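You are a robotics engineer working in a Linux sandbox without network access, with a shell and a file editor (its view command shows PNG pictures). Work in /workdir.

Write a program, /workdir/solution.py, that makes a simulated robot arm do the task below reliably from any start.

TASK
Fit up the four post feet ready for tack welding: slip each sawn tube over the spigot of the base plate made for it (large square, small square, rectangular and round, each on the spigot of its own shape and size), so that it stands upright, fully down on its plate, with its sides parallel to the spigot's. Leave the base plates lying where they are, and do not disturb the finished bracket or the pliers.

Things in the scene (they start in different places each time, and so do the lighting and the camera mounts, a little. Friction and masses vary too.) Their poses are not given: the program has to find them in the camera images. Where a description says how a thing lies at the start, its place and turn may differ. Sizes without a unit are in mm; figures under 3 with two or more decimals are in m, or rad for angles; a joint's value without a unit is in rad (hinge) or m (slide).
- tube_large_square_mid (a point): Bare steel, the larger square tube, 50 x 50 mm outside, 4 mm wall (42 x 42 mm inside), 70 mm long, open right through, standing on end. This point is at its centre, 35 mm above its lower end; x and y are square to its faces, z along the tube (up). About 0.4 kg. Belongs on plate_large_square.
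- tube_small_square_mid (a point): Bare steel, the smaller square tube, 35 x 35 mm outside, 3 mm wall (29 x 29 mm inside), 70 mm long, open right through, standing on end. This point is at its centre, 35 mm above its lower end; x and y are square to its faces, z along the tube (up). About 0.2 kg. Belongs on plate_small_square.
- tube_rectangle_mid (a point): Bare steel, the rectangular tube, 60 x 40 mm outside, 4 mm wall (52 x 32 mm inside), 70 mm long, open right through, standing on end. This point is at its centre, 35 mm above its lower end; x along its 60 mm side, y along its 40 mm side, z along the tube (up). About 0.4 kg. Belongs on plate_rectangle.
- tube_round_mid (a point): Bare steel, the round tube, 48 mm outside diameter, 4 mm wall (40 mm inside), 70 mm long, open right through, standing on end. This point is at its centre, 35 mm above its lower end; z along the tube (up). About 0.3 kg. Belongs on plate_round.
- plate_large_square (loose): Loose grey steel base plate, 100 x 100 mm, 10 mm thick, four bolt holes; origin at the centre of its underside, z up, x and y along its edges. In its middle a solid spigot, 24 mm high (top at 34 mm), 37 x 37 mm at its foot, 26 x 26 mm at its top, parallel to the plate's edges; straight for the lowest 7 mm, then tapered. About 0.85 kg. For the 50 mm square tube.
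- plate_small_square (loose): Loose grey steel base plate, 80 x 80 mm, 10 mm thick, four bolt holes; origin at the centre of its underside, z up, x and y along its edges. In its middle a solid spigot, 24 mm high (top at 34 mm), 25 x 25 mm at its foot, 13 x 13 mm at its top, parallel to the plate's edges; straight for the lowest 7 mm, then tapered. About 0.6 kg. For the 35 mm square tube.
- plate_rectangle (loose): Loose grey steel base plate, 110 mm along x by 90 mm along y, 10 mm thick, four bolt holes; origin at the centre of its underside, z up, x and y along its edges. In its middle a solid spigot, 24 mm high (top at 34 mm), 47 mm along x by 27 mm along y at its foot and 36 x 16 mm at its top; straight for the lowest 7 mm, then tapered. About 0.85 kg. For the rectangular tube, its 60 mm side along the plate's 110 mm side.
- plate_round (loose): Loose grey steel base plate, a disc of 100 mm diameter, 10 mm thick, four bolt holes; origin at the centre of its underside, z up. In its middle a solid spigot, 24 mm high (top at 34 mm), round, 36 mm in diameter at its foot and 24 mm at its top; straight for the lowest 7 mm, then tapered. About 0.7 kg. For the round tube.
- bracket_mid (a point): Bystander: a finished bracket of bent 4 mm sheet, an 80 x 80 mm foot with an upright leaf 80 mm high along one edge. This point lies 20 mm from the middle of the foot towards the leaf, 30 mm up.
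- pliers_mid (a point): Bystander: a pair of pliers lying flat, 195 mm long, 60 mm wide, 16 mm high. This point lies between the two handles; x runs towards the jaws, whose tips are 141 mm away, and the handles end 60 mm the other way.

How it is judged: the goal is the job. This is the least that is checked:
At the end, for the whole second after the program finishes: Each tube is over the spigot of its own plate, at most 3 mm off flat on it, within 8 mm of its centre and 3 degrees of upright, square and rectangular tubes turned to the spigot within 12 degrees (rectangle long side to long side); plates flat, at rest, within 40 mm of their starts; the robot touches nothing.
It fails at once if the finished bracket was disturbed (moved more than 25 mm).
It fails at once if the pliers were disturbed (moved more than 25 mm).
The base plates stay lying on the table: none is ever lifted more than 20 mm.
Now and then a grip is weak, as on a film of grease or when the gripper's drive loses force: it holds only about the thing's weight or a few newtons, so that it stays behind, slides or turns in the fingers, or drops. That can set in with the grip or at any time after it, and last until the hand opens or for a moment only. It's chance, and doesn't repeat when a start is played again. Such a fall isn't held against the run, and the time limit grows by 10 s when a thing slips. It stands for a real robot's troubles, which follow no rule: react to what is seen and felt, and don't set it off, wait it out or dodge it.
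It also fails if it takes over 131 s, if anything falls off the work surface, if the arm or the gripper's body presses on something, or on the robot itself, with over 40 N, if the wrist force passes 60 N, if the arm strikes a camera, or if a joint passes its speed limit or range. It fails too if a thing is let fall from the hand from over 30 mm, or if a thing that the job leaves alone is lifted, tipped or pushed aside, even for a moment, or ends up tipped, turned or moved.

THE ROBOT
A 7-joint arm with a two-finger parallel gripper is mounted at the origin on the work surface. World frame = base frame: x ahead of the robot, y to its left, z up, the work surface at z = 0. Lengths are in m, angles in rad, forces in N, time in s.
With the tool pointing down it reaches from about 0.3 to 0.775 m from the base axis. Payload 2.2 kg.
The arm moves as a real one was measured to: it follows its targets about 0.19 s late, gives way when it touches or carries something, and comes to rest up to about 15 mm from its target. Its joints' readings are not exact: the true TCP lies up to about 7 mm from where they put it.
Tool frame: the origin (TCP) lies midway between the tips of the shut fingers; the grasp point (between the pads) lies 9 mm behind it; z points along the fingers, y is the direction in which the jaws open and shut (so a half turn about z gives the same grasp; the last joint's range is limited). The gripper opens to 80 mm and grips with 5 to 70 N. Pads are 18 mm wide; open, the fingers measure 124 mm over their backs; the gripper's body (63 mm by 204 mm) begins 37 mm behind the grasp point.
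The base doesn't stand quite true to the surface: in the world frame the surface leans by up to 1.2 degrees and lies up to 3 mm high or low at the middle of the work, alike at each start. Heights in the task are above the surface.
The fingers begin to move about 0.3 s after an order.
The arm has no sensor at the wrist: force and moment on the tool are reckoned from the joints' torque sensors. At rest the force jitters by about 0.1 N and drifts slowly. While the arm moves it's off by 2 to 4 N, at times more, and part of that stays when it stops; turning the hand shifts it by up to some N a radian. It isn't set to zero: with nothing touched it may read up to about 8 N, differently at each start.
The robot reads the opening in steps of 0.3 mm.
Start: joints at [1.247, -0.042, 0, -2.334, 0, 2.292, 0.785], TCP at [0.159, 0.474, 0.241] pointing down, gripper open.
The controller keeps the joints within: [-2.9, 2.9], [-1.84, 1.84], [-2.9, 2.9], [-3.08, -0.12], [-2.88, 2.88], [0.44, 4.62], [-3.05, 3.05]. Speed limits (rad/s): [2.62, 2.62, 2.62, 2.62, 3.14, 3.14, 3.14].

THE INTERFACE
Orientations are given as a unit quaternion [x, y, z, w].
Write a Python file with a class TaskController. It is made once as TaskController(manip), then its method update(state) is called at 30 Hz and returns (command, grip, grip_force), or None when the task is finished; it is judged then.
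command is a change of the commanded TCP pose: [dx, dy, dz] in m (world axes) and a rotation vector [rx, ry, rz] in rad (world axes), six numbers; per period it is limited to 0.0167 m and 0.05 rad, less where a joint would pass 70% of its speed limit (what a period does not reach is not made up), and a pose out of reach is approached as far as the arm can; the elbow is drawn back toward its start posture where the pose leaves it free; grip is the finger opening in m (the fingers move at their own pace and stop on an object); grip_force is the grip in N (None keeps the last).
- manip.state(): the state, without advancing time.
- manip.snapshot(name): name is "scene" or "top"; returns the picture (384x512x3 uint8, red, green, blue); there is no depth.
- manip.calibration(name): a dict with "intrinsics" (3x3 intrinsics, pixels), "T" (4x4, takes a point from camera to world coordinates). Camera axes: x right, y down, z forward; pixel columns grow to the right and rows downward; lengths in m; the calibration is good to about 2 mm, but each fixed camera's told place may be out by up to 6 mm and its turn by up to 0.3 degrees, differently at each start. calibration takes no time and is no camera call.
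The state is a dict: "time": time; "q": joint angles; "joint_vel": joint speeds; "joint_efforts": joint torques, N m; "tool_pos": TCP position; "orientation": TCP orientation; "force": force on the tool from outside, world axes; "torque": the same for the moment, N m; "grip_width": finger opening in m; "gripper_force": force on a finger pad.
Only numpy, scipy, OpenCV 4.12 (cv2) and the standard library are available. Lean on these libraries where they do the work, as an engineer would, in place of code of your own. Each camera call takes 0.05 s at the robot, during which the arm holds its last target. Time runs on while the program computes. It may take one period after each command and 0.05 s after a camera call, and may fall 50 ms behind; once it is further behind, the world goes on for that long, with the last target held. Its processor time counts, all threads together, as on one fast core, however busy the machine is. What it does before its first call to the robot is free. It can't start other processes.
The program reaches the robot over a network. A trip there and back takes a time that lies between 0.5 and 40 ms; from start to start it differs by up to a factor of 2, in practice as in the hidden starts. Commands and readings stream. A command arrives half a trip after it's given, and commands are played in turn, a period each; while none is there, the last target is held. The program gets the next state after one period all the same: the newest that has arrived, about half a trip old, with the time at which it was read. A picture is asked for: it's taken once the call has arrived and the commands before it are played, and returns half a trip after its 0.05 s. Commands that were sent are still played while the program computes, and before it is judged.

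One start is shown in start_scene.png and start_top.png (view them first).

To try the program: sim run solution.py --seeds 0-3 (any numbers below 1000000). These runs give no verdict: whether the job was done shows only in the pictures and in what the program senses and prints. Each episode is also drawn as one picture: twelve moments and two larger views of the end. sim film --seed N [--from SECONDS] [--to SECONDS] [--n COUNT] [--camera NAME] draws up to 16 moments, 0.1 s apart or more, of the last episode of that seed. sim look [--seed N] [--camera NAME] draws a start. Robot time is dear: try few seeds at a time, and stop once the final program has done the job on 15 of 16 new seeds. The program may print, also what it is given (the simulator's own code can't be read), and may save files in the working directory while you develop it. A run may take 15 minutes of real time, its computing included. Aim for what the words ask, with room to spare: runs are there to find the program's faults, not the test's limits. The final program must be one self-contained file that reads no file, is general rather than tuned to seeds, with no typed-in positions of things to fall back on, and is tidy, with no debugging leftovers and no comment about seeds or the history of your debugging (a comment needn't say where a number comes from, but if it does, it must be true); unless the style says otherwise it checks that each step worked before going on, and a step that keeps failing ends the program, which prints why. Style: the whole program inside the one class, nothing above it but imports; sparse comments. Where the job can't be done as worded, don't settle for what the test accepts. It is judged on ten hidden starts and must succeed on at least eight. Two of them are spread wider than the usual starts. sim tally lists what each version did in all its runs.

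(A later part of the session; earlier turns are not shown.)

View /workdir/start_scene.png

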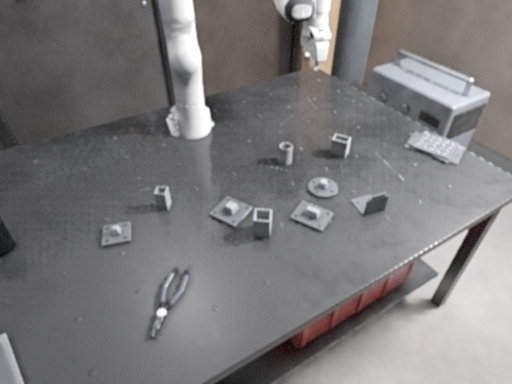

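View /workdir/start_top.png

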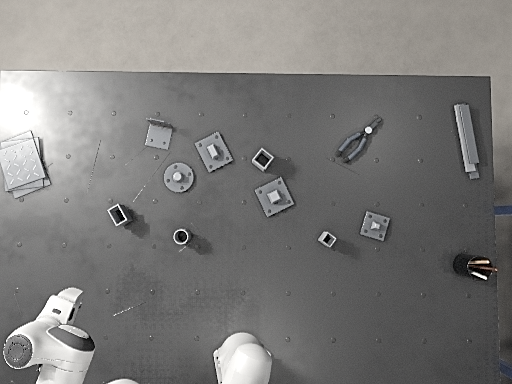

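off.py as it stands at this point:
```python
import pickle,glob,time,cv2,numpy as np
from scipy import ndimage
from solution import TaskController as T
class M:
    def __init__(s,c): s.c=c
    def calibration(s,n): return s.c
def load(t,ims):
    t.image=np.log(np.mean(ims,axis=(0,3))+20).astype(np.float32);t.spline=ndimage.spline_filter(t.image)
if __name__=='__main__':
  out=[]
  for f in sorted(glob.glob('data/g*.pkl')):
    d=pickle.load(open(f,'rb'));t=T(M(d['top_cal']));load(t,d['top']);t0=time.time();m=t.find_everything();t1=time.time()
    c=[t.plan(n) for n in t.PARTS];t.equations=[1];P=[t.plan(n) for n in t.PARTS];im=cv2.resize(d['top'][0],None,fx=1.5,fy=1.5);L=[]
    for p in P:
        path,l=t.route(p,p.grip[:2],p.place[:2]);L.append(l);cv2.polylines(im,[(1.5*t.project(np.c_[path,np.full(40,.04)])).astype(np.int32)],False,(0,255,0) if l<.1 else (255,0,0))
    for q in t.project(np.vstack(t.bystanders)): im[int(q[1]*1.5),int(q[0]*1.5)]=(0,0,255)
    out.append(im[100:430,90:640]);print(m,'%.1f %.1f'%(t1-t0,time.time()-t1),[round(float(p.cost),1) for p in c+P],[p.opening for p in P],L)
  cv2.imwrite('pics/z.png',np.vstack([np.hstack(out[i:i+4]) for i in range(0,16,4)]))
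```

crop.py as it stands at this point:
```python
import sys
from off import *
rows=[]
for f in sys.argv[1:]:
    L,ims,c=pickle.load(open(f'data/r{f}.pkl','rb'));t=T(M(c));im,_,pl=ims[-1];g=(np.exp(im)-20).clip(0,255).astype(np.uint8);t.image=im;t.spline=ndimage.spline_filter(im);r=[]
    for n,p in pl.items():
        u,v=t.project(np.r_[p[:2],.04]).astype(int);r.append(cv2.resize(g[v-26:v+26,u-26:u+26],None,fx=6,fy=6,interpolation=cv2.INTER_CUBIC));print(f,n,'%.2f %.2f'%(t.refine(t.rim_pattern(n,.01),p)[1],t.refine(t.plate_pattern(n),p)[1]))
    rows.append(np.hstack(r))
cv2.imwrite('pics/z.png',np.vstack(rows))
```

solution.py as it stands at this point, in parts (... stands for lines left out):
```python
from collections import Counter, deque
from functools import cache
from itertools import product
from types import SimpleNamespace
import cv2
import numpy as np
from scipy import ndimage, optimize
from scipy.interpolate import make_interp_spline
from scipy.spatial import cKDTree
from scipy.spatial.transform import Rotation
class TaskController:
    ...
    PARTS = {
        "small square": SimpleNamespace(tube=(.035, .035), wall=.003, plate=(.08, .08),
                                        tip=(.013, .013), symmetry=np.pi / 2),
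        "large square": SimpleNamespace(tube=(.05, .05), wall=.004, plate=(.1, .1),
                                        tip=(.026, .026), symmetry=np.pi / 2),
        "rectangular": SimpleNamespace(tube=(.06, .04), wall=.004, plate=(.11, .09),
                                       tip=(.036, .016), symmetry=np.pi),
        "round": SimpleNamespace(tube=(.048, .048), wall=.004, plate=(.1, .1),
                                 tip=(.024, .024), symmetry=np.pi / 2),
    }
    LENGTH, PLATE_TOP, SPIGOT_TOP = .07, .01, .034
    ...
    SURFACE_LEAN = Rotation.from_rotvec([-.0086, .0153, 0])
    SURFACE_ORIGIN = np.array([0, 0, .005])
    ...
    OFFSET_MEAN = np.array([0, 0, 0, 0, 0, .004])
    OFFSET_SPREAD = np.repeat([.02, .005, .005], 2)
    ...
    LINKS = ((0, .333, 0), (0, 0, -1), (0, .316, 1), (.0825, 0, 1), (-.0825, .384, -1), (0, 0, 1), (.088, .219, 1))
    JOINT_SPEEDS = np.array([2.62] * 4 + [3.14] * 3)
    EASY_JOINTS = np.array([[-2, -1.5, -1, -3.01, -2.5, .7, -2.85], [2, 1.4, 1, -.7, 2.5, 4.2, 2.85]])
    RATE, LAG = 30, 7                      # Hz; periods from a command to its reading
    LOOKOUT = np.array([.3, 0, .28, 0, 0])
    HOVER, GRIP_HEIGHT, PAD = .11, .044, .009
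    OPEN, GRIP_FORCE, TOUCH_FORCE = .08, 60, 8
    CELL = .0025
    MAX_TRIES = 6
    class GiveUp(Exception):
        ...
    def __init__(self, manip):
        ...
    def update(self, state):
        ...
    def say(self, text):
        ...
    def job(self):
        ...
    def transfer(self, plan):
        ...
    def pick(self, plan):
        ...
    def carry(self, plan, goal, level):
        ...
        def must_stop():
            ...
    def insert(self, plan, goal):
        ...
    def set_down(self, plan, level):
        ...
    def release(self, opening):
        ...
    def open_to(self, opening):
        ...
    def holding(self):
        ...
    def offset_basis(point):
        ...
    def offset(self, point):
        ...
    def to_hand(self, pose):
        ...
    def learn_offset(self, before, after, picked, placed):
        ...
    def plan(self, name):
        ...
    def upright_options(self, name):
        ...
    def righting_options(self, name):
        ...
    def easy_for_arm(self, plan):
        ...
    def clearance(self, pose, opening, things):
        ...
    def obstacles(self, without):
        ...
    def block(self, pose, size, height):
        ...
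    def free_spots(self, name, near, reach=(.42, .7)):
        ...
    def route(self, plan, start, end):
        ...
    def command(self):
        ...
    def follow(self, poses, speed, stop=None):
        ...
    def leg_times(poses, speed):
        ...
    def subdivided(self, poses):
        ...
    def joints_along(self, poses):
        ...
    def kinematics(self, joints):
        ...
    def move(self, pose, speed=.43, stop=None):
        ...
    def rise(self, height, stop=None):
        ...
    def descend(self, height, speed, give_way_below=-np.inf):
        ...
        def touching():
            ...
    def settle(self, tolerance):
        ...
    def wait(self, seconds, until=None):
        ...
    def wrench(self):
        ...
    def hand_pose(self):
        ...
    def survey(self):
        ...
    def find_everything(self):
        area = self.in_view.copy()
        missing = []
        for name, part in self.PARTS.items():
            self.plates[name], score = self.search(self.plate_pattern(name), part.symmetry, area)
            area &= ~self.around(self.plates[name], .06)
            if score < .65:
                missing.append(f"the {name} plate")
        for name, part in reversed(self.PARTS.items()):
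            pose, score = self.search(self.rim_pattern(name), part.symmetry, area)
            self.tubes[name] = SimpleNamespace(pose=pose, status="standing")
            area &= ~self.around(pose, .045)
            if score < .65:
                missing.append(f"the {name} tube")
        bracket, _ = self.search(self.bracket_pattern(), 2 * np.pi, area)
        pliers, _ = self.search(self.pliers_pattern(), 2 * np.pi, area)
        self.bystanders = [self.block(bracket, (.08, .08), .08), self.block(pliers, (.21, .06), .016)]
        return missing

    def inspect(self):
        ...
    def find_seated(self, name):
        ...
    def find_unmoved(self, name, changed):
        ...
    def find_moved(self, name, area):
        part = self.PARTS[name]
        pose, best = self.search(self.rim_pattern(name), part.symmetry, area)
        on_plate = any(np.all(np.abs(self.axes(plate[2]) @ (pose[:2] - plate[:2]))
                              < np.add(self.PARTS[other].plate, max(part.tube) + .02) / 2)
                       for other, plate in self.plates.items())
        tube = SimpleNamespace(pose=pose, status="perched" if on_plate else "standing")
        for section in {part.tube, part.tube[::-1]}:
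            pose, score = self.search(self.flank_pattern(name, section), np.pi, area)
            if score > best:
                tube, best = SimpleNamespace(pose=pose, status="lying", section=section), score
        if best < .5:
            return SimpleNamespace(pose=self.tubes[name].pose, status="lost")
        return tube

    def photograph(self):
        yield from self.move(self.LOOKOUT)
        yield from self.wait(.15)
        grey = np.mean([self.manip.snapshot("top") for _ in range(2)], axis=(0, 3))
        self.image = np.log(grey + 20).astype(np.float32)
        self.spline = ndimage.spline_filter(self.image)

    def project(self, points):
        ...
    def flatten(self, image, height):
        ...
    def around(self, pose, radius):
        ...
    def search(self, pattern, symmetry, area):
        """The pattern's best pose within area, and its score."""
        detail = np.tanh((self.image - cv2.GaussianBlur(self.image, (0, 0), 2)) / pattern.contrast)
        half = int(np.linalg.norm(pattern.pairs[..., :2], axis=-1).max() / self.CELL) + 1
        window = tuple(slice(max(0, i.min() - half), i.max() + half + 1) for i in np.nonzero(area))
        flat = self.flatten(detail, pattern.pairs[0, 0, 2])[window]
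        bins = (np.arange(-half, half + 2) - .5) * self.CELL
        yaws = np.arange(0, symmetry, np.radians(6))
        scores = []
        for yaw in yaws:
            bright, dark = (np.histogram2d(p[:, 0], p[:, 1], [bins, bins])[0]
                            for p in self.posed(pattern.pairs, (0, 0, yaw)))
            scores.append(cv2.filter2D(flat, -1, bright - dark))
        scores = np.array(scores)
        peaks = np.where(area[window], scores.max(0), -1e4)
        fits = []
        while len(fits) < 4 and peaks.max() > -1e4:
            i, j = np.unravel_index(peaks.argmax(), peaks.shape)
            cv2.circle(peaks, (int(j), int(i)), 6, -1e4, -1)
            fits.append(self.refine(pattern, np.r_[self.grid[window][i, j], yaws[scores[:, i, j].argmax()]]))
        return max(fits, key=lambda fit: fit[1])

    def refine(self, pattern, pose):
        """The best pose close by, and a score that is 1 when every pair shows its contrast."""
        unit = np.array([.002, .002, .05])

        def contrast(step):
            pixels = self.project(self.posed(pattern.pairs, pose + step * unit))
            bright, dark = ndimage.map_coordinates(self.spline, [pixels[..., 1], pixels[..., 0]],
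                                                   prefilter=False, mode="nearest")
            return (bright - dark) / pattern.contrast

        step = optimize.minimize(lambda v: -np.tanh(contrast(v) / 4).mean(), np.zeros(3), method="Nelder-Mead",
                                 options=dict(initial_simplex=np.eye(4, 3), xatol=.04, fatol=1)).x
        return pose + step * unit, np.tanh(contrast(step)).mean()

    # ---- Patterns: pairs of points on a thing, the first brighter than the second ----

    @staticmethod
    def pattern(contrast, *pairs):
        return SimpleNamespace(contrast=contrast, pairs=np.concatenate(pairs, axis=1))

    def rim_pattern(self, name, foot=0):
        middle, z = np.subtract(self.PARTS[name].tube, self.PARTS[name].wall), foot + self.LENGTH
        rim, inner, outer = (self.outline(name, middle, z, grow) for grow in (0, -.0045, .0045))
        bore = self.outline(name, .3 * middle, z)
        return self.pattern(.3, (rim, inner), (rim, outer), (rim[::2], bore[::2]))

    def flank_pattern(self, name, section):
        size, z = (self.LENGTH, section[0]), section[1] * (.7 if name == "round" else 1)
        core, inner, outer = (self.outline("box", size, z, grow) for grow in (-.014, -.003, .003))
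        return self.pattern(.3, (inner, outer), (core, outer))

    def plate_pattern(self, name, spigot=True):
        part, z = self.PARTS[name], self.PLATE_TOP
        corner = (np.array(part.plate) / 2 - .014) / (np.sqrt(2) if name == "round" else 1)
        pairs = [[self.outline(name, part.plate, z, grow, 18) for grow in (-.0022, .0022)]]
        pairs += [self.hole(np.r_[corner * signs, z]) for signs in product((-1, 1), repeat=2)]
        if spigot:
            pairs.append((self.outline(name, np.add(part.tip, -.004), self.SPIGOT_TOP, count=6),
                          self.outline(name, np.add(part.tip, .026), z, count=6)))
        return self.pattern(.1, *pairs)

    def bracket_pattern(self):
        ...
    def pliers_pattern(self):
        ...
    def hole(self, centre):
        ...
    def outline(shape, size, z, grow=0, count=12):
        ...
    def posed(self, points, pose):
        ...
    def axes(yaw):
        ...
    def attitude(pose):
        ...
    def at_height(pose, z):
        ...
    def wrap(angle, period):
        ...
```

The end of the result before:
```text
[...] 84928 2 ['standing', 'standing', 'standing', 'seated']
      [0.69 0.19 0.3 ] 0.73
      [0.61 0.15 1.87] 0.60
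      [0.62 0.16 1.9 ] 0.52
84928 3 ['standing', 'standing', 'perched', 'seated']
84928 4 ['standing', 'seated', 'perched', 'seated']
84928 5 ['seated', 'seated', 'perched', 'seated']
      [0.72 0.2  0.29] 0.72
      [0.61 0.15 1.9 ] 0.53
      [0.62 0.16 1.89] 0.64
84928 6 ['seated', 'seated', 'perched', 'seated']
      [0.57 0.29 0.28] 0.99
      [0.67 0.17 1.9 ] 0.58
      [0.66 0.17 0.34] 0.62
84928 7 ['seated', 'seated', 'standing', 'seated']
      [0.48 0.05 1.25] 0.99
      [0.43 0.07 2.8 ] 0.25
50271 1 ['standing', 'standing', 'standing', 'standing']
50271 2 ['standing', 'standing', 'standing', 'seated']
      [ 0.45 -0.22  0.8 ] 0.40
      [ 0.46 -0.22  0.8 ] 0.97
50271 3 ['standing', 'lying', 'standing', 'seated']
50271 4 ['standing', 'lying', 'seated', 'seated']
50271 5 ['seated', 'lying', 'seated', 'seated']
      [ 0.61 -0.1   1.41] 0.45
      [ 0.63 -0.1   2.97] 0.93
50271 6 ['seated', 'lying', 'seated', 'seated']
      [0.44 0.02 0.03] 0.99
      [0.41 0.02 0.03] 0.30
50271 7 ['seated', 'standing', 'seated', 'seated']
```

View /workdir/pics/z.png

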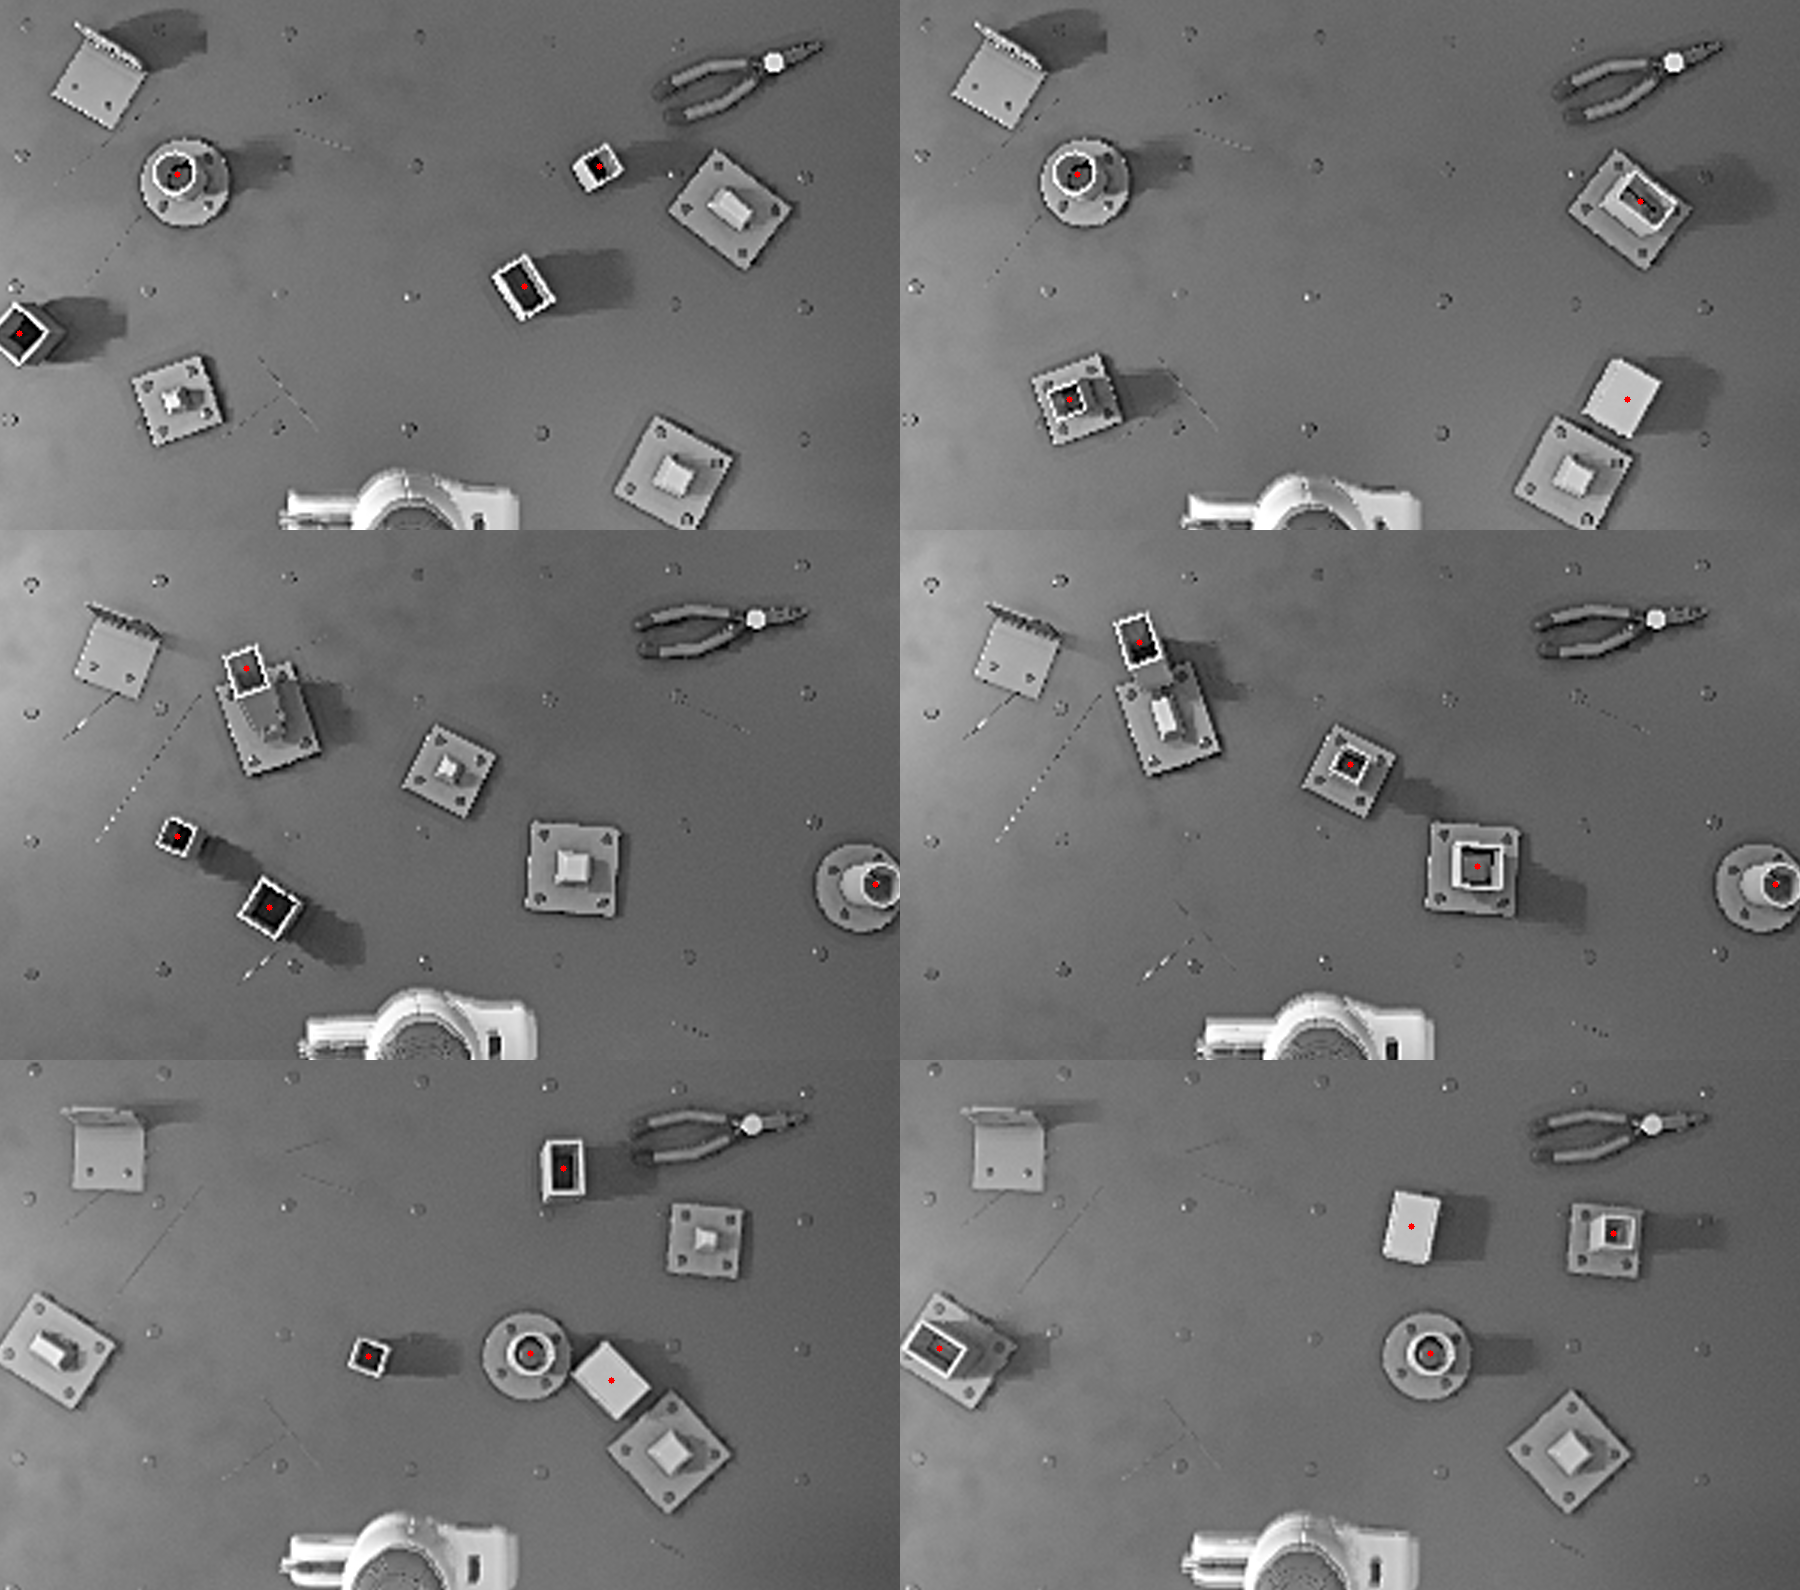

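```bash
cd /workdir; python3 - <<'E'
s=open('solution.py').read()
def R(a,b):
    global s
    assert s.count(a)==1,a
    s=s.replace(a,b)
def B(a,b,t):
    global s
    i=s.index(a);j=s.index(b,i);s=s[:i]+t+s[j:]
B("        for name, part in reversed(self.PARTS.items()):","        bracket, _ =",'''        sites = []
        for name, part in reversed(self.PARTS.items()):
            sites.append(self.search(self.rim_pattern(name), part.symmetry, area)[0])
            area &= ~self.around(sites[-1], .045)
        fits = [[self.search(self.rim_pattern(name), part.symmetry, self.around(site, .015)) for site in sites]
                for name, part in self.PARTS.items()]
        _, matches = optimize.linear_sum_assignment([[score for _, score in row] for row in fits], maximize=True)
        for name, row, match in zip(self.PARTS, fits, matches):
            pose, score = row[match]
            self.tubes[name] = SimpleNamespace(pose=pose, status="standing")
            if score < .55:
                missing.append(f"the {name} tube")
''')
R("""            if score < .65:
                missing""","""            if score < .55:
                missing""")
R("""        for section in {part.tube, part.tube[::-1]}:
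            pose, score = self.search(self.flank_pattern(name, section), np.pi, area)
""","""        off_spigots = area & ~np.any([self.around(plate, .04) for plate in self.plates.values()], axis=0)
        for section in {part.tube, part.tube[::-1]}:
            pose, score = self.find_lying(name, section, off_spigots)
""")
R("    def photograph(",'''    def find_lying(self, name, section, area):
        rough, _ = self.search(self.flank_pattern(name, section), np.pi, area)
        fits = []
        for turn, lit in product((0, np.pi / 2), product((0, 1), repeat=2)):
            pose = rough + [0, 0, turn]
            facing = np.sign(self.axes(pose[2]) @ (self.camera["T"][:2, 3] - pose[:2]))
            fits.append(self.refine(self.flank_pattern(name, section, facing * lit), pose))
        return max(fits, key=lambda fit: fit[1])

    def photograph(''')
B("    def flank_pattern","    def plate_pattern",'''    def flank_pattern(self, name, section, lit_sides=(0, 0)):
        """A tube on its side; a lit side face, given by its sign, carries the outline down to the table."""
        size, z = np.array([self.LENGTH, section[0]]), section[1] * (.7 if name == "round" else 1)
        rings = np.array([self.outline("box", size, z, grow) for grow in (-.014, -.003, .003)])
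        rings[:, (rings[2, :, :2] * lit_sides > size / 2).any(1), 2] = 0
        core, inner, outer = rings
        return self.pattern(.3, (inner, outer), (core, outer))

''')
R('''        detail = np.tanh''','''        if not area.any():
            return np.zeros(3), 0
        detail = np.tanh''')
open('solution.py','w').write(s)
E
python3 - <<'E'
from off import *
out=[]
for f in sorted(glob.glob('data/r*.pkl')):
    L,ims,c=pickle.load(open(f,'rb'));t=T(M(c));sc=[]
    print(f,np.round([np.median(i[0]-ims[0][0]) for i in ims],2))
    for k in range(1,min(len(ims),8)):
        t.image=ims[k-1][0];t.tubes,t.plates=dict(ims[k][1]),dict(ims[k][2])
        def ph():
            t.image=ims[k][0];t.spline=ndimage.spline_filter(t.image);yield
        t.photograph=ph;list(t.inspect())
        for n,v in t.tubes.items():
            if v.status=='lying': print('  ',k,n,v.pose.round(3),round(t.find_lying(n,v.section,t.around(v.pose,.02))[1],2))
            elif v.status in('standing','seated'): sc.append(t.refine(t.rim_pattern(n,.01*(v.status=='seated')),v.pose)[1])
            else: print('  ',k,n,v.status)
    print('  min rim',np.sort(sc)[:4].round(2))
    if '99232' in f: cv2.imwrite('pics/z.png',np.hstack([(np.exp(i[0])-20).clip(0,255) for i in ims[:3]]).astype(np.uint8))
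E
```

View /workdir/pics/z.png

```text
data/r26102.pkl [ 0.   -0.02 -0.02 -0.02 -0.02 -0.02 -0.02]
  min rim [0.87 0.87 0.87 0.87]
data/r45682.pkl [ 0.    0.   -0.01 -0.01 -0.01 -0.    0.  ]
  min rim [0.84 0.85 0.89 0.89]
data/r50271.pkl [ 0.   -0.   -0.   -0.01 -0.   -0.01 -0.   -0.   -0.  ]
   3 large square [ 0.457 -0.222  0.792] 1.0
   4 large square [ 0.457 -0.219  0.802] 1.0
   5 large square [ 0.457 -0.219  0.802] 1.0
   6 large square [ 0.628 -0.106  2.965] 0.99
  min rim [0.89 0.89 0.89 0.9 ]
data/r50498.pkl [0.   0.   0.   0.   0.01 0.01 0.01 0.01 0.  ]
   2 large square [0.424 0.181 0.518] 0.99
   3 large square [0.424 0.181 0.518] 0.99
   4 large square [0.424 0.181 0.518] 0.98
   5 large square [0.424 0.181 0.518] 0.98
   6 large square [0.477 0.219 0.441] 0.97
  min rim [0.81 0.83 0.84 0.84]
data/r51872.pkl [ 0.    0.   -0.01  0.    0.    0.  ]
  min rim [0.9  0.91 0.91 0.93]
data/r78433.pkl [ 0.   -0.01 -0.01 -0.01 -0.   -0.   -0.    0.  ]
   2 round [ 0.446 -0.213  2.958] 0.99
  min rim [0.85 0.85 0.85 0.85]
data/r80472.pkl [ 0. -0. -0. -0.  0.  0.]
  min rim [0.92 0.92 0.92 0.93]
data/r84928.pkl [ 0.   -0.01 -0.02 -0.01 -0.01 -0.01 -0.01 -0.01 -0.01]
   3 rectangular perched
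   4 rectangular perched
   5 rectangular perched
   6 rectangular perched
  min rim [0.86 0.86 0.86 0.86]
data/r91628.pkl [ 0.   -0.01 -0.04 -0.02 -0.   -0.01 -0.02 -0.17 -0.02 -0.02 -0.01]
   2 rectangular [ 0.544 -0.173  0.361] 0.8
   3 rectangular [ 0.544 -0.173  0.361] 0.8
   4 rectangular [ 0.544 -0.173  0.361] 0.8
   5 rectangular [ 0.544 -0.173  0.361] 0.8
   6 rectangular [ 0.544 -0.173  0.361] 0.8
  min rim [0.82 0.83 0.83 0.83]
data/r95652.pkl [ 0.   -0.   -0.   -0.01  0.   -0.  ]
  min rim [0.86 0.86 0.87 0.87]
data/r99232.pkl [ 0.   -0.   -0.   -0.   -0.01 -0.01 -0.   -0.01 -0.02 -0.01 -0.02 -0.02]
   4 large square [ 0.396 -0.352  2.64 ] 1.0
   5 large square [ 0.395 -0.351  2.645] 1.0
   6 large square [ 0.395 -0.351  2.645] 1.0
   7 large square [ 0.425 -0.356  2.452] 1.0
  min rim [0.53 0.58 0.73 0.86]
```

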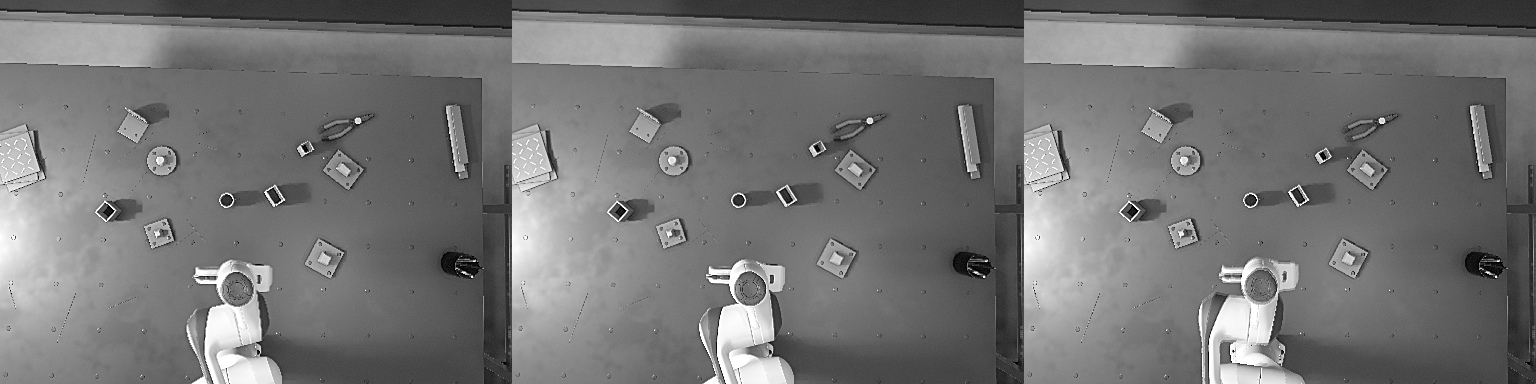

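```bash
cd /workdir; python3 - <<'E'
from off import *
L,ims,c=pickle.load(open('data/r99232.pkl','rb'));t=T(M(c));r=[]
for k in range(4):
    t.image=ims[k][0];t.spline=ndimage.spline_filter(t.image);print(t.find_everything());p=t.tubes['large square'].pose;pat=t.rim_pattern('large square');print(p,t.refine(pat,p)[1])
    u,v=108,211;g=cv2.resize((np.exp(t.image[v-20:v+20,u-20:u+20])-20).clip(0,255).astype(np.uint8),None,fx=10,fy=10,interpolation=cv2.INTER_NEAREST);g=np.dstack([g]*3)
    for q in t.project(t.posed(pat.pairs[0],p)): cv2.circle(g,tuple(((q-[u,v]+20.5)*10).astype(int).tolist()),1,(0,0,255),-1)
    r.append(g)
cv2.imwrite('pics/z.png',np.hstack(r))
E
```

View /workdir/pics/z.png

```text
[]
[0.44849918 0.42366791 0.88360297] 0.9949878973170078
[]
[0.44842022 0.42370983 0.89046853] 0.9941697127041387
[]
[0.44852622 0.42363141 0.88287917] 0.9949200927790517
['the rectangular tube', 'the round tube']
[0.44853107 0.42365919 0.88335664] 0.9950113449400674
```

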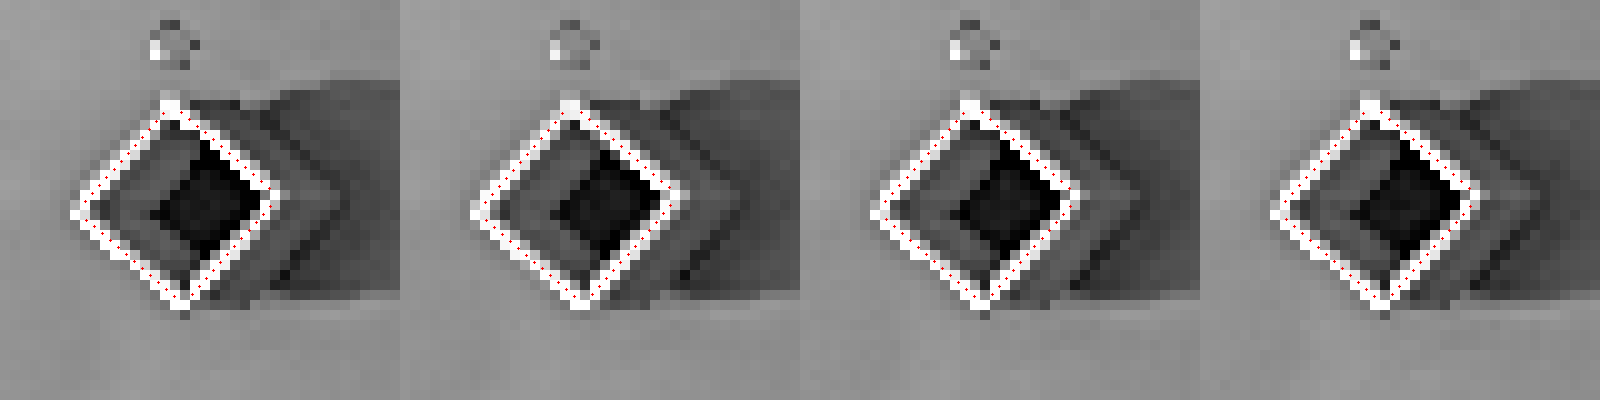

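```bash
cd /workdir; python3 - <<'E'
from off import *
L,ims,c=pickle.load(open('data/r99232.pkl','rb'));t=T(M(c));r=[];F=t.refine
def ref(p,q):
    o=F(p,q);print('   ',q.round(3),o[0].round(3),round(o[1],2));return o
t.refine=ref
for k in range(3):
    t.image=ims[k][0];t.spline=ndimage.spline_filter(t.image);pat=t.rim_pattern('rectangular');print(t.search(pat,np.pi,t.in_view));p=np.array([.5131,-.1246,.597]);t.refine(pat,p)
    u,v=274,196;g=cv2.resize((np.exp(t.image[v-20:v+20,u-20:u+20])-20).clip(0,255).astype(np.uint8),None,fx=10,fy=10,interpolation=cv2.INTER_NEAREST);r.append(g)
cv2.imwrite('pics/z.png',np.hstack(r))
E
```

```text
    [ 0.51  -0.12   0.628] [ 0.51  -0.12   0.567] 0.66
    [0.45  0.415 0.942] [0.45  0.416 0.9  ] 0.74
    [0.448 0.432 0.942] [0.448 0.431 0.892] 0.57
    [0.5   0.027 2.409] [0.499 0.027 2.366] 0.47
(array([0.44950451, 0.41598446, 0.89970683]), np.float64(0.7377399085240349))
    [ 0.513 -0.125  0.597] [ 0.513 -0.125  0.595] 0.86
    [ 0.513 -0.125  0.524] [ 0.513 -0.125  0.591] 0.88
    [0.45  0.415 0.942] [0.449 0.416 0.903] 0.73
    [0.448 0.432 0.942] [0.448 0.431 0.889] 0.59
    [0.38  0.23  0.314] [0.381 0.23  0.345] 0.48
(array([ 0.51299631, -0.12454158,  0.59065322]), np.float64(0.879880780874638))
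    [ 0.513 -0.125  0.597] [ 0.513 -0.125  0.59 ] 0.88
    [ 0.51  -0.12   0.628] [ 0.51  -0.12   0.566] 0.66
    [0.45  0.415 0.942] [0.449 0.416 0.9  ] 0.74
    [0.448 0.432 0.942] [0.448 0.431 0.89 ] 0.58
    [0.5   0.027 2.409] [0.499 0.027 2.372] 0.47
(array([0.44949697, 0.41586941, 0.89990299]), np.float64(0.7395210315706778))
    [ 0.513 -0.125  0.597] [ 0.513 -0.125  0.595] 0.86
```

```bash
cd /workdir; python3 - <<'E'
s=open('solution.py').read()
i=s.index("        unit = np.array([.002");j=s.index("    # ---- Patterns")
s=s[:i]+'''        unit = np.array([.002, .002, .05])

        def score(points, softness=1):
            pixels = self.project(points)
            grey = ndimage.map_coordinates(self.spline, [pixels[..., 1], pixels[..., 0]],
                                           prefilter=False, mode="nearest")
            return np.tanh((grey[..., 0, :] - grey[..., 1, :]) / (softness * pattern.contrast)).mean(-1)

        shifts = np.array(list(product(range(-3, 4), range(-3, 4), [0]))) * unit
        pose = pose + shifts[score(self.posed(pattern.pairs, pose) + shifts[:, None, None]).argmax()]
        pose = pose + unit * optimize.minimize(
            lambda step: -score(self.posed(pattern.pairs, pose + step * unit), 4), np.zeros(3),
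            method="Nelder-Mead", options=dict(initial_simplex=.6 * np.eye(4, 3), xatol=.04, fatol=1)).x
        return pose, score(self.posed(pattern.pairs, pose))

'''+s[j:]
open('solution.py','w').write(s)
E
cat > chk.py <<'E'
from off import *
from multiprocessing import Pool
def one(f):
    d=pickle.load(open(f,'rb'))
    if '/g' in f: t=T(M(d['top_cal']));load(t,d['top'][:2])
    else: t=T(M(d[2]));t.image=d[1][0][0];t.spline=ndimage.spline_filter(t.image)
    m=t.find_everything();o=f'{f} {m} '+str(np.round([t.refine(t.rim_pattern(n),t.tubes[n].pose)[1] for n in t.PARTS]+[t.refine(t.plate_pattern(n),t.plates[n])[1] for n in t.PARTS],2))+str([b[:,:2].mean(0).round(2) for b in t.bystanders])
    if '/r' in f:
        o+='\n    '
        for im in d[1][1:]:
            def ph():
                t.image=im[0];t.spline=ndimage.spline_filter(t.image);yield
            t.photograph=ph;list(t.inspect());o+=' '+''.join({'standing':'.','seated':'S','lying':'L','perched':'P','lost':'?'}[v.status] for v in t.tubes.values())
    return o
print('\n'.join(Pool(4).map(one,sorted(glob.glob('data/[gr]*.pkl')))))
E
OMP_NUM_THREADS=1 python3 chk.py; cat solution.py | sed -n 1,330p
```

```text
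data/g24445.pkl [] [0.98 1.   0.95 0.99 1.   1.   1.   0.98][array([0.75, 0.33]), array([ 0.76, -0.36])]
data/g26102.pkl [] [0.87 0.92 0.9  0.99 0.99 1.   0.99 1.  ][array([0.71, 0.35]), array([ 0.72, -0.4 ])]
data/g45682.pkl [] [0.94 0.9  0.93 0.99 1.   1.   1.   1.  ][array([0.65, 0.35]), array([ 0.72, -0.32])]
data/g50271.pkl [] [0.99 0.99 0.92 1.   1.   1.   0.99 1.  ][array([0.7 , 0.36]), array([ 0.75, -0.35])]
data/g50498.pkl [] [0.89 0.93 0.97 0.98 1.   1.   1.   1.  ][array([0.71, 0.39]), array([ 0.76, -0.35])]
data/g51872.pkl [] [0.98 0.94 1.   0.98 1.   0.99 1.   0.99][array([0.76, 0.35]), array([ 0.71, -0.37])]
data/g51910.pkl [] [0.89 0.99 0.99 0.99 1.   0.99 1.   1.  ][array([0.69, 0.35]), array([ 0.69, -0.39])]
data/g55559.pkl [] [0.93 0.98 0.91 0.95 1.   1.   1.   1.  ][array([0.7 , 0.32]), array([ 0.72, -0.4 ])]
data/g75136.pkl [] [0.99 0.99 0.93 1.   1.   1.   1.   1.  ][array([0.71, 0.35]), array([ 0.73, -0.33])]
data/g78433.pkl [] [0.91 1.   0.99 0.92 1.   1.   1.   1.  ][array([0.71, 0.3 ]), array([ 0.75, -0.35])]
data/g80472.pkl [] [0.99 0.99 0.99 0.94 1.   1.   1.   0.97][array([0.69, 0.33]), array([ 0.77, -0.35])]
data/g84928.pkl [] [0.99 1.   1.   0.92 1.   1.   1.   1.  ][array([0.72, 0.35]), array([ 0.74, -0.35])]
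data/g91537.pkl [] [0.97 1.   0.97 0.98 1.   1.   1.   1.  ][array([0.69, 0.31]), array([ 0.7, -0.4])]
data/g91628.pkl [] [0.99 0.84 0.91 0.99 1.   0.99 1.   0.99][array([0.71, 0.31]), array([ 0.74, -0.38])]
data/g95652.pkl [] [0.94 0.99 1.   0.89 1.   1.   1.   1.  ][array([0.69, 0.36]), array([ 0.78, -0.35])]
data/g99232.pkl [] [0.92 0.99 0.88 1.   1.   0.99 1.   1.  ][array([0.74, 0.36]), array([ 0.77, -0.38])]
data/r26102.pkl [] [0.87 0.93 0.9  0.99 0.99 1.   0.99 1.  ][array([0.71, 0.35]), array([ 0.72, -0.4 ])]
     .... ...S .S.S .SSS .SSS SSSS
data/r45682.pkl [] [0.94 0.9  0.93 0.99 1.   1.   1.   1.  ][array([0.65, 0.35]), array([ 0.72, -0.32])]
     .... ...S ...S .S.S SS.S SSSS
data/r50271.pkl [] [0.99 0.99 0.93 1.   1.   1.   1.   1.  ][array([0.7 , 0.36]), array([ 0.75, -0.35])]
     .... ...S .L.S .LSS SLSS SLSS S.SS SSSS
data/r50498.pkl [] [0.83 1.   0.98 0.99 1.   1.   1.   1.  ][array([0.71, 0.39]), array([ 0.76, -0.35])]
     .... .L.. .LS. .LSS SLSS SLSS S.SS SSSS
data/r51872.pkl [] [0.98 0.93 1.   0.98 1.   0.99 1.   1.  ][array([0.76, 0.35]), array([ 0.71, -0.37])]
     .... ...S .S.S .SSS SSSS
data/r78433.pkl [] [0.91 1.   0.99 0.92 1.   1.   1.   1.  ][array([0.71, 0.3 ]), array([ 0.75, -0.35])]
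     .... ...L .... .S.. .SS. SSS. SSSS
data/r80472.pkl [] [0.99 0.99 0.99 0.94 1.   1.   1.   0.98][array([0.69, 0.33]), array([ 0.77, -0.35])]
     .... ...S .S.S .SSS SSSS
data/r84928.pkl [] [0.99 1.   0.99 0.94 1.   1.   1.   0.98][array([0.72, 0.35]), array([ 0.74, -0.35])]
     .... ...S ..PS .SPS SSPS SSPS SS.S SSSS
data/r91628.pkl [] [0.99 0.84 0.91 0.99 1.   0.99 1.   0.99][array([0.71, 0.31]), array([ 0.74, -0.38])]
     .... ..L. ..L. ..L. ..LS .SLS .S.S .S.S .SSS SSSS
data/r95652.pkl [] [0.88 1.   0.99 0.9  1.   0.98 1.   1.  ][array([0.69, 0.36]), array([ 0.78, -0.35])]
     .... ...S ..SS .SSS SSSS
data/r99232.pkl [] [0.9  0.99 0.86 1.   0.99 0.96 0.99 1.  ][array([0.74, 0.36]), array([ 0.77, -0.38])]
     .... .... ...S .L.S .LSS SLSS SLSS SLSS SLSS SLSS SLSS
from collections import Counter, deque
from functools import cache
from itertools import product
from types import SimpleNamespace

import cv2
import numpy as np
from scipy import ndimage, optimize
from scipy.interpolate import make_interp_spline
from scipy.spatial import cKDTree
from scipy.spatial.transform import Rotation


class TaskController:
    """Slips four tubes over their spigots: look, move one tube, look again.

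    Everything is reckoned in the frame of the work surface. A thing's pose is
    (x, y, yaw) as the top camera sees it; a hand pose is (x, y, z, yaw, pitch).
    Each tube that is put down and seen again shows the camera-to-hand offset.
    """

    PARTS = {
        "small square": SimpleNamespace(tube=(.035, .035), wall=.003, plate=(.08, .08),
                                        tip=(.013, .013), symmetry=np.pi / 2),
        "large square": SimpleNamespace(tube=(.05, .05), wall=.004, plate=(.1, .1),
                                        tip=(.026, .026), symmetry=np.pi / 2),
        "rectangular": SimpleNamespace(tube=(.06, .04), wall=.004, plate=(.11, .09),
                                       tip=(.036, .016), symmetry=np.pi),
        "round": SimpleNamespace(tube=(.048, .048), wall=.004, plate=(.1, .1),
                                 tip=(.024, .024), symmetry=np.pi / 2),
    }
    LENGTH, PLATE_TOP, SPIGOT_TOP = .07, .01, .034
    # Lean and height of the surface at the robot's base, triangulated with both cameras.
    SURFACE_LEAN = Rotation.from_rotvec([-.0086, .0153, 0])
    SURFACE_ORIGIN = np.array([0, 0, .005])

    # Camera-to-hand offset (x, y) and its slopes along x and y: usual value and spread.
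    OFFSET_MEAN = np.array([0, 0, 0, 0, 0, .004])
    OFFSET_SPREAD = np.repeat([.02, .005, .005], 2)

    # The arm's links as (a, d, twist in quarter turns), in Craig's convention.
    LINKS = ((0, .333, 0), (0, 0, -1), (0, .316, 1), (.0825, 0, 1), (-.0825, .384, -1), (0, 0, 1), (.088, .219, 1))
    JOINT_SPEEDS = np.array([2.62] * 4 + [3.14] * 3)
    EASY_JOINTS = np.array([[-2, -1.5, -1, -3.01, -2.5, .7, -2.85], [2, 1.4, 1, -.7, 2.5, 4.2, 2.85]])

    RATE, LAG = 30, 7                      # Hz; periods from a command to its reading
    LOOKOUT = np.array([.3, 0, .28, 0, 0])
    HOVER, GRIP_HEIGHT, PAD = .11, .044, .009
    OPEN, GRIP_FORCE, TOUCH_FORCE = .08, 60, 8
    CELL = .0025
    MAX_TRIES = 6

    class GiveUp(Exception):
        pass

    def __init__(self, manip):
        cv2.setNumThreads(1)
        self.manip = manip
        self.camera = manip.calibration("top")
        self.grid = np.stack(np.meshgrid(np.arange(.1, .92, self.CELL),
                                         np.arange(-.68, .68, self.CELL), indexing="ij"), -1)
        x, y = np.moveaxis(self.grid, -1, 0)
        self.in_view = (np.hypot(x, y) > .33) & ((x > .33) | (np.abs(y) > .17))   # not behind the parked arm
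        self.image = self.spline = None
        self.tubes, self.plates, self.bystanders = {}, {}, []
        self.equations, self.hand_eye = [], self.OFFSET_MEAN
        self.target = self.sent = self.history = None
        self.trim, self.tracking = np.zeros(6), np.ones(6)
        self.opening = self.OPEN
        self.firm = False                  # the grip has not faltered since the jaws shut
        self.forces = deque(maxlen=3)
        self.steps = self.job()

    def update(self, state):
        self.state = state
        to_surface = self.SURFACE_LEAN.inv()
        self.position = to_surface.apply(state["tool_pos"] - self.SURFACE_ORIGIN)
        self.rotation = to_surface * Rotation.from_quat(state["orientation"])
        self.forces.append(np.r_[state["force"], state["torque"]])
        self.firm = self.firm and self.holding() and state["gripper_force"] > .88 * self.GRIP_FORCE
        if self.target is None:
            self.target = self.hand_pose()
            self.sent = self.position, self.rotation
            self.history = deque([self.target] * self.LAG, maxlen=self.LAG)
        try:
            next(self.steps)
        except StopIteration:
            return None
        except self.GiveUp as reason:
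            self.say(f"giving up: {reason}")
            return None
        return self.command(), self.opening, self.GRIP_FORCE

    def say(self, text):
        print(f"{self.state['time']:5.1f} s  {text}")

    # ---- The job ----

    def job(self):
        yield from self.survey()
        tries = Counter()
        while todo := [name for name in self.PARTS if self.tubes[name].status != "seated"]:
            plans = (self.plan(name) for name in todo if tries[name] < self.MAX_TRIES)
            plan = min(filter(None, plans), key=lambda p: p.cost + .2 * tries[p.name], default=None)
            if plan is None:
                raise self.GiveUp("no try or no clear grip left for " + ", ".join(
                    f"the {n} tube ({self.tubes[n].status}, {tries[n]} tries)" for n in todo))
            tries[plan.name] += 1
            before = self.tubes[plan.name]
            hand_poses = yield from self.transfer(plan)
            yield from self.inspect()
            after = self.tubes[plan.name]
            self.say(f"{plan.aim} the {plan.name} tube: now {after.status}")
            if hand_poses and before.status == "standing" and after.status in ("standing", "seated"):
                self.learn_offset(before.pose, after.pose, *hand_poses)
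        self.say("all four tubes are seated")

    def transfer(self, plan):
        """Moves a tube; returns the hand's poses at both ends if all went as planned."""
        if not (yield from self.pick(plan)):
            yield from self.release(plan.opening)
            return None
        picked = self.hand_pose()
        goal = self.to_hand(plan.place)
        miss = picked - self.to_hand(plan.grip)
        goal[:2] += (miss[:2] @ self.axes(picked[3])[0]) * self.axes(goal[3])[0]
        goal[2] += miss[2]
        level = goal[2] - self.PLATE_TOP * (plan.aim == "fit")

        sound = yield from self.carry(plan, goal, level)
        if sound and plan.aim == "fit":
            sound = yield from self.insert(plan, goal)
            if not sound and self.holding():
                self.say("the tube will not go down; setting it aside for a new grip")
                aside = np.r_[self.free_spots(plan.name, plan.place[:2])[0], level, goal[3:]]
                yield from self.carry(plan, self.to_hand(aside), level + .02)
                yield from self.set_down(plan, level)
        else:
            yield from self.set_down(plan, level)
        yield from self.wait(.2)
        sound = sound and self.firm
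        placed = self.hand_pose()
        if not self.holding():
            self.say("the tube slipped out of the fingers")
        yield from self.release(plan.opening)
        return (picked, placed) if sound else None

    def pick(self, plan):
        grip = self.to_hand(plan.grip)
        self.opening = plan.opening
        hover = max(self.HOVER, grip[2] + .065)
        for _ in range(3):
            yield from self.move(self.at_height(grip, hover))
            if not (yield from self.settle(.003)):
                return False
            free = self.wrench()
            touched = yield from self.descend(grip[2], .07)
            if not touched or self.position[2] < grip[2] + .01:
                break
            self.say("a finger touched down beside the grip; shifting")
            load = self.wrench() - free
            at_wrist = load[3:] + np.cross(self.rotation.apply([0, 0, .19]), load[:3])
            along, across = self.axes(grip[3])
            grip[:2] += .01 * np.sign(at_wrist[:2] @ along) * across
            yield from self.rise(hover)
        else:
            return False
        for _ in range(3):
            self.opening = 0
            yield from self.wait(1.4, lambda: self.state["gripper_force"] > .9 * self.GRIP_FORCE)
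            yield from self.wait(.1)
            self.firm = True
            yield from self.wait(.1)
            if self.firm:
                return True
            self.say(f"poor grip: {1000 * self.state['grip_width']:.0f} mm, "
                     f"{self.state['gripper_force']:.0f} N")
            if not self.holding():
                break
            yield from self.open_to(plan.width + .012)
        return False

    def carry(self, plan, goal, level):
        """Carries the tube low to above goal; level is the hand's height with it on the table."""
        path, lift = self.route(plan, self.target[:2], goal[:2])
        things = cKDTree(self.obstacles(plan.name)[:, :2])

        def must_stop():
            after_braking = (2 * self.target - self.history[0])[:2]
            clear_below = things.query(after_braking - self.offset(after_braking))[0] > .06
            return not self.holding() or (plan.aim == "fit" and not self.firm and clear_below)

        if not (yield from self.rise(level + lift, must_stop)):
            return False
        poses = np.linspace(self.target, self.at_height(goal, level + lift), len(path))
        poses[:, :2] = path
        if not (yield from self.follow(poses, .35, must_stop)):
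            return False
        return self.holding()

    def insert(self, plan, goal):
        above = goal[2] + self.SPIGOT_TOP - self.PLATE_TOP + .014
        for shift in ((0, 0), (.007, 0), (-.007, 0)):
            aim = self.at_height(goal, above)
            aim[:2] += shift @ self.axes(goal[3])
            yield from self.move(aim, .15)
            if not (yield from self.settle(.0015)):
                return False
            yield from self.descend(goal[2] - .016, .035, give_way_below=goal[2] + .016)
            if not self.holding():
                return False
            if self.position[2] < goal[2] + .012:
                return True
            if not self.firm:
                return False
            above = self.position[2] + .012
            yield from self.rise(above)
        return False

    def set_down(self, plan, level):
        if self.holding():
            if self.target[2] > level + .05:
                yield from self.move(self.at_height(self.target, level + .05), .2)
            yield from self.settle(.007)
            yield from self.descend(max(level - .016, .008), .045, give_way_below=level + .004)

    def release(self, opening):
        yield from self.open_to(opening)
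        yield from self.rise(self.HOVER + .015)

    def open_to(self, opening):
        self.opening = min(opening, self.OPEN)
        yield from self.wait(1.4, lambda: self.state["grip_width"] > self.opening - .004)

    def holding(self):
        return self.state["grip_width"] > .028

    # ---- Camera-to-hand offset ----

    @staticmethod
    def offset_basis(point):
        return np.kron([1, point[0] - .5, point[1]], np.eye(2))

    def offset(self, point):
        return self.offset_basis(point) @ self.hand_eye

    def to_hand(self, pose):
        return np.r_[pose[:2] + self.offset(pose), pose[2:]]

    def learn_offset(self, before, after, picked, placed):
        """Across the jaws the tube is centred; along them it stays as it was picked up."""
        first, (along, across) = self.axes(picked[3])[0], self.axes(placed[3])
        start = np.c_[self.offset_basis(before), picked[:2] - before[:2]]
        end = np.c_[self.offset_basis(after), placed[:2] - after[:2]]
        new = np.array([across @ end, along @ end - first @ start])
        if np.abs(new[:, 6] - new[:, :6] @ self.hand_eye).max() > .035:
            return
        self.equations.extend(new)
        rows = np.array(self.equations) / .0012
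        self.hand_eye = optimize.least_squares(
            lambda v: np.r_[rows[:, :6] @ v - rows[:, 6], (v - self.OFFSET_MEAN) / self.OFFSET_SPREAD],
            self.OFFSET_MEAN, x_scale=self.OFFSET_SPREAD, loss="soft_l1").x

    # ---- Planning ----

    def plan(self, name):
        """The cheapest next move for a tube, or None if there is no room for one."""
        tube = self.tubes[name]
        if tube.status == "lost":
            return None
        if tube.status == "lying":
            options = self.righting_options(name)
        else:
            options = self.upright_options(name)
        things = self.obstacles(name)
        room_at = cache(lambda pose, opening: self.clearance(pose, opening, things))
        wanted = .012 if self.equations else .022
        plans = []
        for aim, grip, place, width, cost in options:
            if not all(abs(pose[3] - np.arctan2(pose[1], pose[0])) < 1.9 for pose in (grip, place)):
                continue
            cost += .1 * abs(place[3] - grip[3]) + .05 * abs(grip[3]) + .05 * abs(place[3])
            for opening in {self.OPEN, min(self.OPEN, width + .022)}:
                rooms = [room_at(tuple(pose), opening) for pose in (grip, place)]
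                total = (cost + 100 * sum(max(0, .012 - room) for room in rooms)
                         + 200 * max(0, wanted - (opening - width) / 2))
                if min(rooms) > -.004:
                    plans.append(SimpleNamespace(name=name, aim=aim, grip=grip, place=place,
                                                 width=width, opening=opening, cost=total))
        bad_grips = Counter()
        for plan in sorted(plans, key=lambda p: p.cost):
            if bad_grips[tuple(plan.grip)] < 3 and (plan.aim != "stand up" or self.easy_for_arm(plan)):
                return plan
            bad_grips[tuple(plan.grip)] += 1
        return None

    def upright_options(self, name):
        part, tube, plate = self.PARTS[name], self.tubes[name], self.plates[name]
        step, symmetry = (np.pi / 8,) * 2 if name == "round" else (np.pi / 2, part.symmetry)
        spot = self.free_spots(name, tube.pose[:2])[0]
        for k in range(-12, 9):
            yaw, width = tube.pose[2] + k * step, part.tube[(k + 1) % 2]
            grip = np.r_[tube.pose[:2], self.GRIP_HEIGHT, yaw, 0]
            if tube.status == "perched":
                # Jaws that close along the lean set the tube straight.
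                lean = min((tube.pose[:2] - p[:2] for p in self.plates.values()), key=np.linalg.norm)
                yield ("clear", self.at_height(grip, self.GRIP_HEIGHT + .012), np.r_[spot, grip[2:]],
                       width, 30 * abs(lean @ self.axes(yaw)[0]))
            elif not self.equations:
                for turn in (-np.pi / 2, np.pi / 2):
                    yield "calibrate with", grip, np.r_[spot, grip[2], yaw + turn, 0], width, 0
            else:
                turn = self.wrap(plate[2] - tube.pose[2], symmetry)
                for extra in np.arange(-4, 5) * symmetry:
                    place = np.r_[plate[:2], grip[2] + self.PLATE_TOP, yaw + turn + extra, 0]
                    yield "fit", grip, place, width, 0

    def righting_options(self, name):
        """A fallen tube is gripped aslant and pitched a quarter turn, or first moved into the open."""
        tube = self.tubes[name]
        (width, height), off_centre = tube.section, .014
        inner, outer = (self.free_spots(name, tube.pose[:2], reach)[:60:4] for reach in ((.38, .45), (.52, .68)))
        for yaw, pitch in product(tube.pose[2] + np.pi * np.arange(-2, 2), (.6, .35, 0)):
            tip = self.attitude([0, 0, 0, yaw, pitch]).apply([0, 0, self.PAD])
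            pads = np.r_[tube.pose[:2] - np.sign(pitch) * off_centre * self.axes(yaw)[0], max(height - .02, .023)]
            grip = np.r_[pads + tip, yaw, pitch]
            for spot in inner if pitch else outer:
                outward, way = np.arctan2(spot[1], spot[0]), np.linalg.norm(spot - pads[:2])
                if pitch:
                    z = self.LENGTH / 2 + off_centre - self.PAD * np.sin(pitch)
```

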